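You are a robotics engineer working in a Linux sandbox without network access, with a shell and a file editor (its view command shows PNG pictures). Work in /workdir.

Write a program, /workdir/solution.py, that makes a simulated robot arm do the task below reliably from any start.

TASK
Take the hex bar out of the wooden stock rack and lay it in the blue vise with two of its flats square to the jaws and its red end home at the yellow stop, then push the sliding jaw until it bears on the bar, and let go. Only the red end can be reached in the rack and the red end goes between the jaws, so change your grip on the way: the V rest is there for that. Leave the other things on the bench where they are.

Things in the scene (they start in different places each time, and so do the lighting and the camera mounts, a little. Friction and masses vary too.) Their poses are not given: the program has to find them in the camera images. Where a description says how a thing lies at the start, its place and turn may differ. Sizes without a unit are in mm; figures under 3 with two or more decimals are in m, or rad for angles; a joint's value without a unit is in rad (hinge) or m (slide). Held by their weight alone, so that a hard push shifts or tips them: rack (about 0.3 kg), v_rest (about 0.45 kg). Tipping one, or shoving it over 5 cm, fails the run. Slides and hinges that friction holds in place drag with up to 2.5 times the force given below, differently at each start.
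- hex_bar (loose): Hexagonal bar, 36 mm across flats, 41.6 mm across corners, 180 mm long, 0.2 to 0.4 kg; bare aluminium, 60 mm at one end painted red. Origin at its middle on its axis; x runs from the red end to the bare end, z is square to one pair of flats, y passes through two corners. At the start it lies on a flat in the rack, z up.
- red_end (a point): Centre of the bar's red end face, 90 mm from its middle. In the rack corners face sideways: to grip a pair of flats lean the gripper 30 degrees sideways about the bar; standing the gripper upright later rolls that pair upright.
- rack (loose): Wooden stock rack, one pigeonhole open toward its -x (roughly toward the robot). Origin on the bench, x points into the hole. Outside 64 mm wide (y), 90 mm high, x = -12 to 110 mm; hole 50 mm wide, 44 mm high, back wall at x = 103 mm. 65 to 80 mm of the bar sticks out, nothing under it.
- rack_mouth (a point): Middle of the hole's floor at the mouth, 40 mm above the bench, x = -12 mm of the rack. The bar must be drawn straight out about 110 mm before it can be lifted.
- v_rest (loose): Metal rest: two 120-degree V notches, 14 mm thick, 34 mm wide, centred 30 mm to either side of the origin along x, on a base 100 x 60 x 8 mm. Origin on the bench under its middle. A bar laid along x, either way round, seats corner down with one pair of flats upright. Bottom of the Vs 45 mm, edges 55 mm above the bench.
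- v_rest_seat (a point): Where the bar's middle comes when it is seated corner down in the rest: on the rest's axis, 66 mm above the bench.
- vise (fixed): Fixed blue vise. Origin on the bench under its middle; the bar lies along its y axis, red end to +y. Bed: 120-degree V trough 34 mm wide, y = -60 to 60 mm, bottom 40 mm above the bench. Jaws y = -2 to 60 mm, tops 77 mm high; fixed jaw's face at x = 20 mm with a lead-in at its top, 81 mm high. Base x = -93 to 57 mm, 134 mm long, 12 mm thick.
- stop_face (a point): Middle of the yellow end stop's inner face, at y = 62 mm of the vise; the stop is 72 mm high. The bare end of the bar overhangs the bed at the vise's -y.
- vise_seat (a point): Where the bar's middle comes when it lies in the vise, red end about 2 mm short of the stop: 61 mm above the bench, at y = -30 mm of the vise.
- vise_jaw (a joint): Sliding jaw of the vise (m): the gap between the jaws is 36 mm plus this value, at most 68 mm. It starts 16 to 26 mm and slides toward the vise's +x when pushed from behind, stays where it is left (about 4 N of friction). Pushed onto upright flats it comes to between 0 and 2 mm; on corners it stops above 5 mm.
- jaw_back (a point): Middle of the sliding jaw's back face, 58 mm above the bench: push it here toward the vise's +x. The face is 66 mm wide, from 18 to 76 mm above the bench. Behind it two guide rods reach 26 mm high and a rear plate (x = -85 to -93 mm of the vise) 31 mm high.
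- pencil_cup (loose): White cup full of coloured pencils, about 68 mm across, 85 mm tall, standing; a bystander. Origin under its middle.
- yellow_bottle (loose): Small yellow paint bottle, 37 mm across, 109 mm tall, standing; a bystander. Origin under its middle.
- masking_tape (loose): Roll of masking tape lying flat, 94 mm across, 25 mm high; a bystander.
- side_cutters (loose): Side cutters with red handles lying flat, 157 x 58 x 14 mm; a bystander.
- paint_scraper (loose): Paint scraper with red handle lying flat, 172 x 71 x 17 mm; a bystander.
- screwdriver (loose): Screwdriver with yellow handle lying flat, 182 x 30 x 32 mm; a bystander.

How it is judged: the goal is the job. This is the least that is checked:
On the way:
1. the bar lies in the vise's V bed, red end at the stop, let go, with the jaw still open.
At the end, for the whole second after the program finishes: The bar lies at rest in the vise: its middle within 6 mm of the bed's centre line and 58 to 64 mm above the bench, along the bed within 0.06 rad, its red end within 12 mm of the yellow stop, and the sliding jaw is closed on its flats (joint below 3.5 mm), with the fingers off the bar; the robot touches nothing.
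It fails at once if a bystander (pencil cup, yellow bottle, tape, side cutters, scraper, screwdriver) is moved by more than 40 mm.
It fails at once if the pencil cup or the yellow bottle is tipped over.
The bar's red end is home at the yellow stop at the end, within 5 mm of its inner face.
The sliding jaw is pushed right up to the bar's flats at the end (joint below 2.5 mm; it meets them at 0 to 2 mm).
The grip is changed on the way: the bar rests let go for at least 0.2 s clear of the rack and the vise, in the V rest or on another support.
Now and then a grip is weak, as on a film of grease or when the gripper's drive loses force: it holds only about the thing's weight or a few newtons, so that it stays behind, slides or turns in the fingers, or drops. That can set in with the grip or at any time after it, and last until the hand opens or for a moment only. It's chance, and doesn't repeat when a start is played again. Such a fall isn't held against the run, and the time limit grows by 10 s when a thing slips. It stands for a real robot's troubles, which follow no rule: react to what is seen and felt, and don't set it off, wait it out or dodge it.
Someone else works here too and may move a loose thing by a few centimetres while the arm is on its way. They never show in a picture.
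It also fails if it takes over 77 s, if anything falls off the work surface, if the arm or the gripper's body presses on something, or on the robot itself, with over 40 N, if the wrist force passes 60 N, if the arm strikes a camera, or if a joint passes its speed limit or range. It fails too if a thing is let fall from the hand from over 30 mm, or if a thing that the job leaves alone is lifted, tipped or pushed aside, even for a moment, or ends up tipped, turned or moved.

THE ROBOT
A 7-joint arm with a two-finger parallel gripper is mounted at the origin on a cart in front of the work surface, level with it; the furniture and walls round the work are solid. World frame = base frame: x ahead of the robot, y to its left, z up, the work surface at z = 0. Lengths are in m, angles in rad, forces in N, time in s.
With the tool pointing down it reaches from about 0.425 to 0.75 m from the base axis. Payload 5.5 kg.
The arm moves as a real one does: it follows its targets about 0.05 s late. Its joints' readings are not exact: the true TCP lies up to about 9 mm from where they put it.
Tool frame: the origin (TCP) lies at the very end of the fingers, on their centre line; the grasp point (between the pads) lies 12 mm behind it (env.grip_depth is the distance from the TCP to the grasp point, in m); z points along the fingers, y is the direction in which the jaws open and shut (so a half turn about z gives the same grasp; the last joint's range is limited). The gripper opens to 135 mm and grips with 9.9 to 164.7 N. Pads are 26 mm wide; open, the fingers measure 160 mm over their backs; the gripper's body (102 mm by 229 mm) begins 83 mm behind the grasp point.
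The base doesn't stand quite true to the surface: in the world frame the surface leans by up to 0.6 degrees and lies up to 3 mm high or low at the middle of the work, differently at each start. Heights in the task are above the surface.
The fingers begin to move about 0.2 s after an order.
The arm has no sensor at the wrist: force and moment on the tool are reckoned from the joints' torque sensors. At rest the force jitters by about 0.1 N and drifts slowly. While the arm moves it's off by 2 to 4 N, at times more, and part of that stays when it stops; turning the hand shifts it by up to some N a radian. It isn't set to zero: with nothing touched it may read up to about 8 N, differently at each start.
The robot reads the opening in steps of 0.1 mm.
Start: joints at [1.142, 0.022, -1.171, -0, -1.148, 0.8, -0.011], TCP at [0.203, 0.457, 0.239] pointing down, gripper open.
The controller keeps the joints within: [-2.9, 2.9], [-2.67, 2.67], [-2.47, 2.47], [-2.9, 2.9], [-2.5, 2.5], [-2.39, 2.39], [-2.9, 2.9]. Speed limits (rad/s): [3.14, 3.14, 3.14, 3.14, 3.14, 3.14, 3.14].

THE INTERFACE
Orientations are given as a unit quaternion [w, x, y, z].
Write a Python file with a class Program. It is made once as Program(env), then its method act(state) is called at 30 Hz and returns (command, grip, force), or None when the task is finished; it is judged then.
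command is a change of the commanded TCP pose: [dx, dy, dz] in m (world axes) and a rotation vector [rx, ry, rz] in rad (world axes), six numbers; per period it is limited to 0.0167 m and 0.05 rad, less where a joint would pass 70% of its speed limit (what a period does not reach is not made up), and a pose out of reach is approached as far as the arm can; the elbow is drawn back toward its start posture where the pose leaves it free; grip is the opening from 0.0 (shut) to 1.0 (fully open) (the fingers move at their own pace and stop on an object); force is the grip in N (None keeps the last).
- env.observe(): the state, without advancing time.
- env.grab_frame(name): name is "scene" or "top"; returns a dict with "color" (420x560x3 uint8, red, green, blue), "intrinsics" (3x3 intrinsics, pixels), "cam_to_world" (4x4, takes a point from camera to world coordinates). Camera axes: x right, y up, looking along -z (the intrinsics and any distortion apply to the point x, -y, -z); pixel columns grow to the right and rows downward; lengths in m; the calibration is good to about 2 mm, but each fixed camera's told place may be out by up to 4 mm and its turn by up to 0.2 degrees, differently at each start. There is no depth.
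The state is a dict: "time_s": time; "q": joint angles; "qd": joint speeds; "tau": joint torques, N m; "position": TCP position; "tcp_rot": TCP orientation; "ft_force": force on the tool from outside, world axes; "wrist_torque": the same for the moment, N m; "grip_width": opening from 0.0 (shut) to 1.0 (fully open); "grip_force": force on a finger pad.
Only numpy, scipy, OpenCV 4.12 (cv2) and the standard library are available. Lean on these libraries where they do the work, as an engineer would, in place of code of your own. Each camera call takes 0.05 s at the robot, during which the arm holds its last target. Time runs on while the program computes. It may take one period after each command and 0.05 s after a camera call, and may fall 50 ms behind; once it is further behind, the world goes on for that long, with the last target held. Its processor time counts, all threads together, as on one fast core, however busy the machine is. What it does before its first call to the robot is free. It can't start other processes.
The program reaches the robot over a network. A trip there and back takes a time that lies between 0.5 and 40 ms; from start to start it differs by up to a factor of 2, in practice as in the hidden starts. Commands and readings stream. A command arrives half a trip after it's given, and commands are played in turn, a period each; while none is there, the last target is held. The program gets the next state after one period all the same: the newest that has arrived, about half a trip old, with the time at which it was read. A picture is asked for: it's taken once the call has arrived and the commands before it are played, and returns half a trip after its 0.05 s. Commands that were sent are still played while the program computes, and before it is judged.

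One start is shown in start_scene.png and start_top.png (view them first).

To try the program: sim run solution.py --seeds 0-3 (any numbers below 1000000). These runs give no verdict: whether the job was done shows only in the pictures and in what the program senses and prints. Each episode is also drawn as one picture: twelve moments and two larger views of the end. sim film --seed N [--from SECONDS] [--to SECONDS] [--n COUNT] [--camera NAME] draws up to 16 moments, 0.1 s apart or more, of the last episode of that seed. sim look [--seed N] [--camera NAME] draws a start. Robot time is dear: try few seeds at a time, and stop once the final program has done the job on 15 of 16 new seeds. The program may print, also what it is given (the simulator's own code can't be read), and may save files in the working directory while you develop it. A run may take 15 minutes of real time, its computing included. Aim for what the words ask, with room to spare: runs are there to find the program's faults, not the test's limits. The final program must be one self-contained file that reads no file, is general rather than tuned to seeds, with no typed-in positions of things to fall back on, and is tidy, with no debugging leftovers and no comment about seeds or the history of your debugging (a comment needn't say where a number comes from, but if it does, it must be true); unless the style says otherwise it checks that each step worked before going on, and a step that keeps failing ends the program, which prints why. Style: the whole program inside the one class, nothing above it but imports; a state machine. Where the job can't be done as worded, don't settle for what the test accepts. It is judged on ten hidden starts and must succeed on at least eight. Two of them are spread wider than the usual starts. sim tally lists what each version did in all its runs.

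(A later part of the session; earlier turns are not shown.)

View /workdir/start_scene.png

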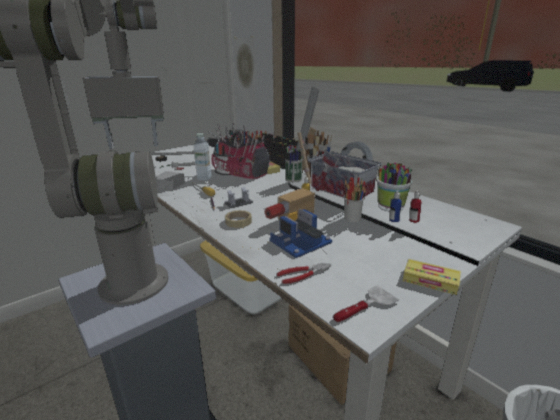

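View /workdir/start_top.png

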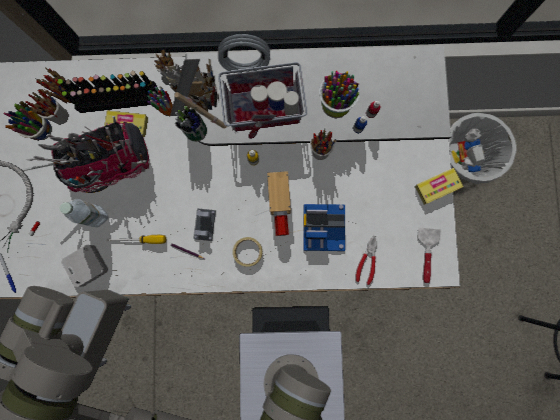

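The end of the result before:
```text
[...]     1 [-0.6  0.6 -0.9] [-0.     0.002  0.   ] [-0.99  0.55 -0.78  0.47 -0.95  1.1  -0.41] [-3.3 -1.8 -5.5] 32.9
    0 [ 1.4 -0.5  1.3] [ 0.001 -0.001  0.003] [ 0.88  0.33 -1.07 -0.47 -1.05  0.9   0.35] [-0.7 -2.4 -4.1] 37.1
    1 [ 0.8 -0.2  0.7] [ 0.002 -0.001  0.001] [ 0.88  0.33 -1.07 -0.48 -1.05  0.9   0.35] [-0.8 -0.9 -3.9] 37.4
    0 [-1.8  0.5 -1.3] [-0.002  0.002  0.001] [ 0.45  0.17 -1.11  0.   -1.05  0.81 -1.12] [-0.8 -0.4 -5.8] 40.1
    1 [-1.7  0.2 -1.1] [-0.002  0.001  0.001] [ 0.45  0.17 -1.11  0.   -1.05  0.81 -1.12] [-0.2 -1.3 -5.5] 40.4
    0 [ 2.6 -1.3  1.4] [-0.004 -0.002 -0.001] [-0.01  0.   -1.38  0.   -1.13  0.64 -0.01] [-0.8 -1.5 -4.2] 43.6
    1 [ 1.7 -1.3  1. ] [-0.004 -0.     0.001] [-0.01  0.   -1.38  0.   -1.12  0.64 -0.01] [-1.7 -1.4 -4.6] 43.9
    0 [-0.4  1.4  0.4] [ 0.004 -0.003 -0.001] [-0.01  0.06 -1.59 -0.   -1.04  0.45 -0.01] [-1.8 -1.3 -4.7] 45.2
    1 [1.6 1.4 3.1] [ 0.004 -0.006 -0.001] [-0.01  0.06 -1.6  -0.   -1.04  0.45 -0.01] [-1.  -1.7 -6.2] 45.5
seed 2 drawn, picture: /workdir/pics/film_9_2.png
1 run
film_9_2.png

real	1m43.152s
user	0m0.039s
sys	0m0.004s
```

View /workdir/pics/film_9_2.png

```bash
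cd /workdir; cat > v2.py <<'E'
import pickle,cv2,numpy as np
log,pics=pickle.load(open('data/ex.pkl','rb'))
def proj(f,p):
    T=np.linalg.inv(f['cam_to_world']); c=(T[:3,:3]@p+T[:3,3])*[1,-1,-1]; u=f['intrinsics']@c; return u[:2]/u[2]
for cam in('top','scene'):
  L=[]
  for fr,st in pics:
    f=fr[cam]; u=proj(f,st['position']+[0,0,.05]); im=f['color'][:,:,::-1]
    c=cv2.getRectSubPix(np.ascontiguousarray(im),(150,150),(round(u[0])+.5,round(u[1])+.5)); L.append(cv2.resize(c,(400,400),interpolation=cv2.INTER_CUBIC))
  cv2.imwrite(cam+'.png',np.vstack([np.hstack(L[i:i+5]) for i in range(0,20,5)]))
import matplotlib; 
E
python3 v2.py; python3 - <<'E'
import pickle,numpy as np
log,pics=pickle.load(open('/workdir/data/ex.pkl','rb'))
for st,c,t,g in log[-135:]:
    print(round(st['time_s'],3),np.round(st['position']*1e3,2),np.round(st['ft_force'],1),c[2])
E
```

View /workdir/top.png

View /workdir/scene.png

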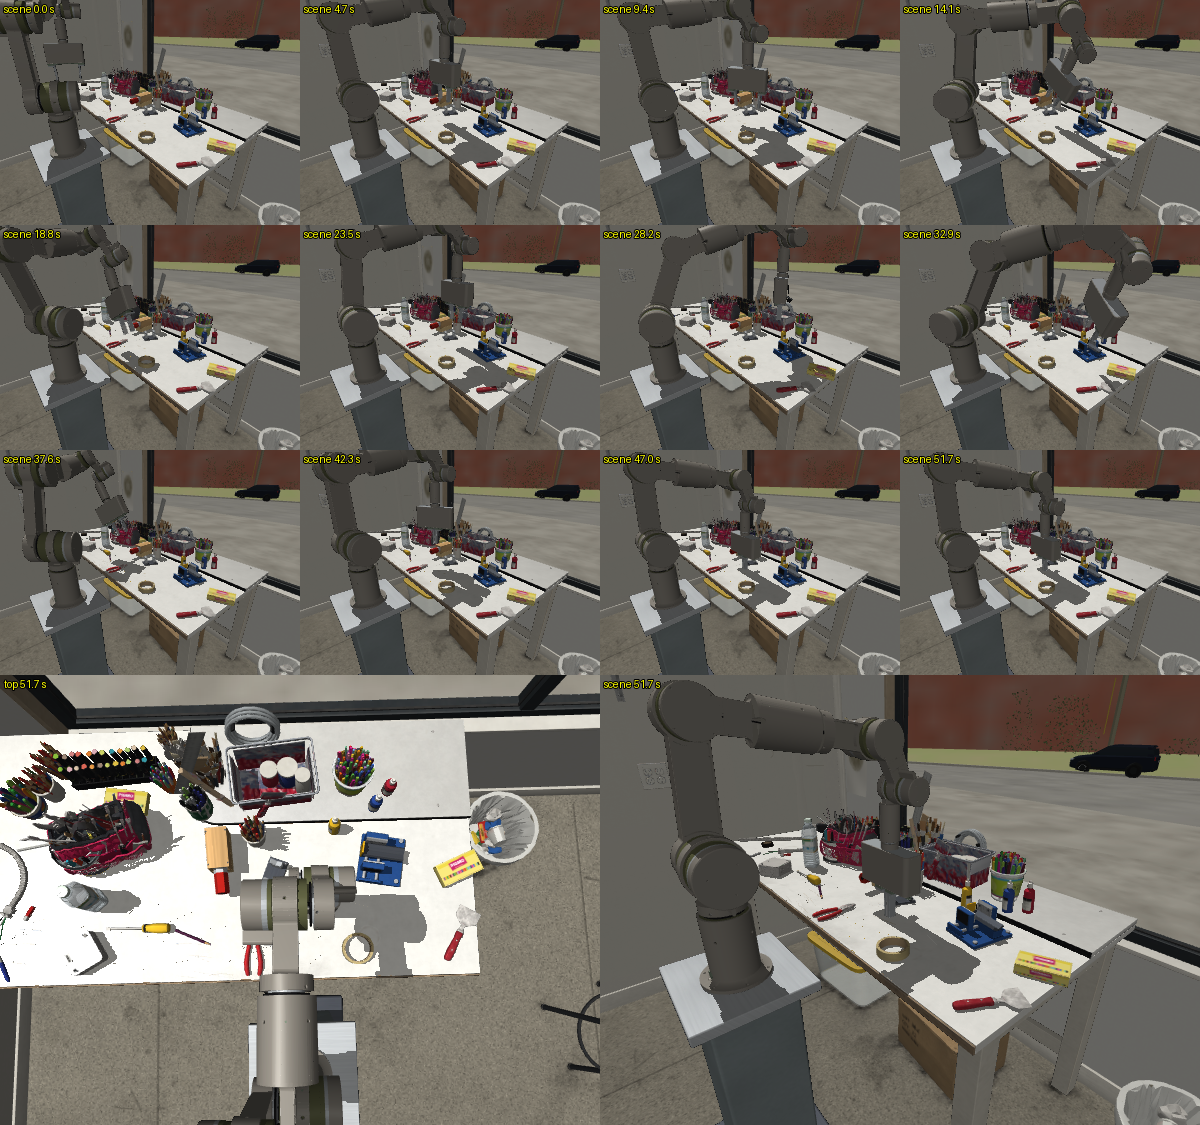

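```text
45.467 [498.48  -1.38  16.91] [-1.7 -1.6 -5.4] 0.0
45.5 [498.44  -1.37  16.87] [-1.6 -1.7 -5.4] 0.0
45.533 [498.44  -1.38  16.88] [-1.  -1.7 -6.2] 0.0
45.567 [498.52  -1.38  17.11] [-0.9 -2.  -5.4] 0.0
45.6 [498.69  -1.37  17.46] [-0.9 -2.1 -5.1] 0.0
45.633 [498.88  -1.38  17.81] [-1.8 -2.6 -4.6] 0.0
45.667 [499.05  -1.38  18.14] [-1.4 -3.  -5.2] 0.0
45.7 [499.21  -1.39  18.44] [-1.9 -3.2 -5.7] -0.0003
45.867 [499.71  -0.53  19.37] [-2.2 -2.2 -4.9] -0.0003
45.9 [ 4.9975e+02 -1.8000e-01  1.9430e+01] [-2.5 -2.4 -5.3] -0.0003
45.933 [4.9956e+02 5.0000e-02 1.9290e+01] [-2.1 -2.  -5.1] -0.0003
45.967 [4.992e+02 1.800e-01 1.897e+01] [-2.1 -2.6 -5.1] -0.0003
46.0 [4.9892e+02 2.6000e-01 1.8680e+01] [-2.1 -3.1 -5.6] -0.0003
46.033 [4.9891e+02 3.1000e-01 1.8440e+01] [-1.4 -3.3 -5.3] -0.0003
46.067 [4.9898e+02 3.6000e-01 1.8240e+01] [-1.1 -3.8 -5.3] -0.0003
46.1 [4.990e+02 4.000e-01 1.806e+01] [-0.9 -3.2 -5.4] -0.0003
46.133 [4.9917e+02 4.4000e-01 1.7860e+01] [-1.4 -3.5 -5.3] -0.0003
46.167 [4.9952e+02 4.8000e-01 1.7660e+01] [-1.6 -3.1 -5. ] -0.0003
46.2 [499.8    0.52  17.48] [-1.2 -2.9 -5.2] -0.0003
46.233 [499.93   0.54  17.3 ] [-1.4 -3.  -5. ] -0.0003
46.267 [500.     0.58  17.12] [-1.3 -3.  -5.4] -0.0003
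46.3 [500.04   0.59  16.92] [-1.2 -3.3 -5.6] -0.0003
46.333 [500.08   0.61  16.73] [-1.4 -2.8 -5.5] -0.0003
46.367 [500.15   0.61  16.54] [-1.2 -2.4 -5.1] -0.0003
46.4 [500.22   0.63  16.35] [-1.7 -2.1 -4.8] -0.0003
46.433 [500.3    0.65  16.17] [-1.5 -2.1 -4.8] -0.0003
46.467 [500.37   0.65  15.98] [-0.7 -2.3 -4.5] -0.0003
46.5 [500.44   0.66  15.8 ] [-0.5 -2.2 -4.5] -0.0003
46.533 [500.5    0.66  15.6 ] [-0.9 -2.2 -5.3] -0.0003
46.567 [500.56   0.67  15.41] [-1.4 -2.2 -5.4] -0.0003
46.6 [500.63   0.67  15.22] [-1.7 -2.  -5.7] -0.0003
46.633 [500.69   0.68  15.03] [-1.8 -2.1 -5.7] -0.0003
46.667 [500.75   0.68  14.84] [-1.7 -1.8 -5.7] -0.0003
46.7 [500.81   0.68  14.65] [-2.4 -2.  -5.4] -0.0003
46.733 [500.82   0.63  14.27] [-2.1 -1.7 -5.1] -0.0003
46.767 [5.0071e+02 4.7000e-01 1.3740e+01] [-2.2 -1.8 -5. ] -0.0003
46.8 [5.0056e+02 3.4000e-01 1.3180e+01] [-1.5 -2.3 -4.9] -0.0003
46.833 [5.0039e+02 2.5000e-01 1.2620e+01] [-1.3 -2.5 -4.8] -0.0003
46.867 [5.0024e+02 1.6000e-01 1.2090e+01] [-1.1 -2.  -4.7] -0.0003
46.9 [5.0012e+02 1.1000e-01 1.1580e+01] [-0.6 -2.7 -4.6] -0.0003
46.933 [5.0004e+02 8.0000e-02 1.1120e+01] [-1.  -3.  -4.5] -0.0003
46.967 [4.9997e+02 5.0000e-02 1.0670e+01] [-1.5 -3.5 -4.4] -0.0003
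47.0 [4.9991e+02 3.0000e-02 1.0250e+01] [-1.  -3.5 -4.4] -0.0003
47.033 [4.9987e+02 2.0000e-02 9.8600e+00] [-1.1 -3.4 -4.7] -0.0003
47.067 [4.9983e+02 2.0000e-02 9.4700e+00] [-1.4 -3.1 -4.7] -0.0003
47.1 [4.9979e+02 2.0000e-02 9.1000e+00] [-1.9 -3.1 -5.2] -0.0003
47.133 [4.9976e+02 2.0000e-02 8.7500e+00] [-1.9 -3.4 -5.3] -0.0003
47.167 [4.9975e+02 2.0000e-02 8.4100e+00] [-2.7 -3.5 -5.6] -0.0003
47.2 [4.9973e+02 2.0000e-02 8.0800e+00] [-2.8 -3.2 -5.4] -0.0003
47.233 [4.9971e+02 3.0000e-02 7.7500e+00] [-2.6 -2.9 -5. ] -0.0003
47.267 [4.9971e+02 2.0000e-02 7.4400e+00] [-2.2 -3.1 -5. ] -0.0003
47.3 [4.997e+02 2.000e-02 7.120e+00] [-2.1 -3.2 -4.5] -0.0003
47.333 [4.9969e+02 3.0000e-02 6.8000e+00] [-1.9 -3.7 -4.2] -0.0003
47.367 [4.9969e+02 3.0000e-02 6.4900e+00] [-1.8 -4.3 -4.5] -0.0003
47.4 [4.9968e+02 2.0000e-02 6.1800e+00] [-1.5 -3.9 -4.2] -0.0003
47.433 [4.9968e+02 2.0000e-02 5.8800e+00] [-1.7 -3.5 -4.1] -0.0003
47.467 [4.9967e+02 2.0000e-02 5.5800e+00] [-1.9 -3.8 -4.2] -0.0003
47.5 [4.9968e+02 2.0000e-02 5.2700e+00] [-2.3 -3.6 -4.1] -0.0003
47.533 [4.9967e+02 2.0000e-02 4.9700e+00] [-2.1 -3.7 -4.2] -0.0003
47.567 [4.9967e+02 2.0000e-02 4.6700e+00] [-2.2 -3.5 -4.2] -0.0003
47.6 [4.9967e+02 2.0000e-02 4.3700e+00] [-2.1 -3.5 -4.3] -0.0003
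47.633 [4.9967e+02 2.0000e-02 4.0700e+00] [-2.  -3.4 -4.8] -0.0003
47.667 [4.9966e+02 2.0000e-02 3.7600e+00] [-2.  -3.2 -4.7] -0.0003
47.7 [4.9966e+02 2.0000e-02 3.4600e+00] [-2.  -3.2 -4.3] -0.0003
47.733 [4.9967e+02 3.0000e-02 3.1700e+00] [-2.  -3.2 -4.6] -0.0003
47.767 [4.9967e+02 2.0000e-02 2.8700e+00] [-2.3 -2.6 -4. ] -0.0003
47.8 [4.9966e+02 3.0000e-02 2.5600e+00] [-2.2 -2.6 -4.5] -0.0003
47.833 [4.9966e+02 2.0000e-02 2.2600e+00] [-2.1 -2.8 -4.3] -0.0003
47.867 [4.9967e+02 3.0000e-02 1.9600e+00] [-2.2 -1.9 -4.6] -0.0003
47.9 [4.9967e+02 2.0000e-02 1.6700e+00] [-1.9 -1.6 -4.3] -0.0003
47.933 [4.9967e+02 2.0000e-02 1.3700e+00] [-1.2 -1.7 -4.4] -0.0003
47.967 [4.9967e+02 2.0000e-02 1.0600e+00] [-0.7 -2.  -4.4] -0.0003
48.0 [4.9966e+02 2.0000e-02 7.6000e-01] [-0.7 -2.1 -4.6] -0.0003
48.033 [4.9966e+02 2.0000e-02 4.6000e-01] [-1.2 -2.2 -4.2] -0.0003
48.067 [4.9966e+02 2.0000e-02 1.6000e-01] [-1.4 -2.2 -4.3] -0.0003
48.1 [ 4.9967e+02  2.0000e-02 -1.3000e-01] [-1.  -2.1 -4.2] -0.0003
48.133 [ 4.9967e+02  2.0000e-02 -4.1000e-01] [-2.1 -2.   5.7] -0.0003
48.167 [ 4.9967e+02  2.0000e-02 -4.0000e-01] [-4.2 -1.9  6.9] -0.0003
48.2 [ 4.9967e+02  2.0000e-02 -4.1000e-01] [-4.1 -2.   5.7] -0.0003
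48.233 [ 4.9967e+02  2.0000e-02 -4.1000e-01] [-4.1 -2.1  6.4] -0.0003
48.267 [ 4.9967e+02  1.0000e-02 -4.4000e-01] [-5.9 -2.  16.3] 0.0
48.3 [ 4.9968e+02  2.0000e-02 -4.5000e-01] [-8.  -1.8 21.7] 0.0
48.333 [ 4.9968e+02  2.0000e-02 -4.5000e-01] [-8.  -1.8 21.8] 0.0
48.367 [ 4.9967e+02  2.0000e-02 -4.6000e-01] [-8.  -1.8 21.8] 0.0
48.4 [ 4.9967e+02  2.0000e-02 -4.6000e-01] [-8.  -1.8 21.9] 0.0
48.433 [ 4.9968e+02  2.0000e-02 -4.5000e-01] [-8.  -1.8 21.8] 0.0
48.467 [ 4.9968e+02  3.0000e-02 -4.5000e-01] [-8.  -1.8 21.9] 0.0
48.5 [ 4.9968e+02  2.0000e-02 -4.5000e-01] [-8.  -1.8 21.9] 0.0
48.533 [ 4.9968e+02  1.0000e-02 -4.5000e-01] [-8.  -1.8 21.9] 0.0
48.567 [ 4.9968e+02  2.0000e-02 -4.5000e-01] [-8.  -1.8 22. ] 0.0
48.6 [ 4.9969e+02  2.0000e-02 -4.5000e-01] [-8.  -1.8 21.9] 0.0
48.633 [ 4.9968e+02  2.0000e-02 -4.5000e-01] [-8.  -1.8 21.9] 0.0
48.667 [ 4.9967e+02  2.0000e-02 -4.6000e-01] [-8.  -1.9 21.9] 0.0
48.7 [ 4.9967e+02  2.0000e-02 -4.5000e-01] [-8.  -1.8 21.9] 0.0
48.733 [ 4.9968e+02  2.0000e-02 -4.5000e-01] [-8.  -1.8 21.9] 0.0
48.767 [ 4.9967e+02  2.0000e-02 -4.5000e-01] [-8.  -1.8 21.9] 0.0
48.8 [ 4.9968e+02  2.0000e-02 -4.5000e-01] [-8.  -1.8 21.9] 0.0
48.833 [ 4.9968e+02  2.0000e-02 -4.5000e-01] [-8.  -1.9 21.9] 0.0
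48.867 [ 4.9967e+02  2.0000e-02 -4.5000e-01] [-8.  -1.8 21.9] 0.0
48.9 [ 4.9967e+02  2.0000e-02 -4.5000e-01] [-8.  -1.8 21.9] 0.0
48.933 [ 4.9967e+02  3.0000e-02 -4.5000e-01] [-8.  -1.8 21.8] 0.0003
49.108 [ 4.9967e+02  3.0000e-02 -4.5000e-01] [-8.  -1.7 21.9] 0.0003
49.142 [ 4.9968e+02  2.0000e-02 -4.5000e-01] [-8.  -1.8 21.8] 0.0003
49.175 [ 4.9968e+02  2.0000e-02 -4.5000e-01] [-7.9 -1.8 21.8] 0.0003
49.208 [ 4.9968e+02  2.0000e-02 -4.5000e-01] [-8.  -1.8 21.8] 0.0003
49.242 [ 4.9967e+02  3.0000e-02 -4.5000e-01] [-8.  -1.8 21.8] 0.0003
49.275 [ 4.9967e+02  2.0000e-02 -4.5000e-01] [-8.  -1.8 21.9] 0.0003
49.308 [ 4.9966e+02  2.0000e-02 -4.6000e-01] [-7.9 -1.7 21.9] 0.0003
49.342 [ 4.9966e+02  2.0000e-02 -4.6000e-01] [-8.  -1.7 21.8] 0.0003
49.375 [ 4.9967e+02  2.0000e-02 -4.5000e-01] [-8.  -1.8 21.8] 0.0003
49.408 [ 4.9968e+02  2.0000e-02 -4.5000e-01] [-8.  -1.8 21.8] 0.0003
49.442 [ 4.9968e+02  2.0000e-02 -4.6000e-01] [-8.  -1.7 21.8] 0.0003
49.475 [ 4.9967e+02  2.0000e-02 -4.6000e-01] [-8.  -1.8 21.8] 0.0003
49.508 [ 4.9968e+02  2.0000e-02 -4.5000e-01] [-8.  -1.8 21.7] 0.0003
49.542 [ 4.9968e+02  2.0000e-02 -4.5000e-01] [-7.9 -1.8 21.8] 0.0003
49.575 [ 4.9967e+02  2.0000e-02 -4.5000e-01] [-8.  -1.7 21.8] 0.0003
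49.608 [ 4.9968e+02  2.0000e-02 -4.6000e-01] [-8.  -1.7 21.9] 0.0003
49.642 [ 4.9968e+02  2.0000e-02 -4.5000e-01] [-7.9 -1.8 21.8] 0.0003
49.675 [ 4.9967e+02  2.0000e-02 -4.5000e-01] [-7.9 -1.8 21.8] 0.0003
49.708 [ 4.9968e+02  2.0000e-02 -4.5000e-01] [-8.  -1.8 21.8] 0.0003
49.742 [ 4.9967e+02  2.0000e-02 -4.5000e-01] [-8.  -1.7 21.8] 0.0
49.775 [ 4.9968e+02  2.0000e-02 -4.5000e-01] [-7.9 -1.7 21.8] 0.0
49.808 [ 4.9967e+02  2.0000e-02 -4.5000e-01] [-8.  -1.8 21.7] 0.0
49.842 [ 4.9967e+02  2.0000e-02 -4.6000e-01] [-8.  -1.7 21.8] 0.0
49.875 [ 4.9968e+02  2.0000e-02 -4.5000e-01] [-8.  -1.7 21.7] 0.0
49.908 [ 4.9969e+02  2.0000e-02 -4.5000e-01] [-8.  -1.7 21.8] 0.0
49.942 [ 4.9968e+02  2.0000e-02 -4.5000e-01] [-8.  -1.7 21.8] 0.0
49.975 [ 4.9969e+02  2.0000e-02 -4.5000e-01] [-8.  -1.7 21.8] 0.0
50.008 [ 4.9968e+02  2.0000e-02 -4.5000e-01] [-7.9 -1.8 21.8] 0.0
50.042 [ 4.9968e+02  2.0000e-02 -4.5000e-01] [-8.  -1.7 21.8] 0.0
50.075 [ 4.9968e+02  2.0000e-02 -4.5000e-01] [-8.  -1.7 21.8] 0.0
50.108 [ 4.9967e+02  2.0000e-02 -4.6000e-01] [-8.  -1.7 21.8] 0.0
50.142 [ 4.9967e+02  2.0000e-02 -4.5000e-01] [-7.9 -1.7 21.7] 0.0
50.175 [ 4.9968e+02  2.0000e-02 -4.4000e-01] [-8.  -1.7 21.8] 0.0
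50.208 [ 4.9967e+02  2.0000e-02 -4.5000e-01] [-8.  -1.7 21.8] 0.0
Traceback (most recent call last):
  File "/workdir/v2.py", line 11, in <module>
    import matplotlib;
    ^^^^^^^^^^^^^^^^^
ModuleNotFoundError: No module named 'matplotlib'
```

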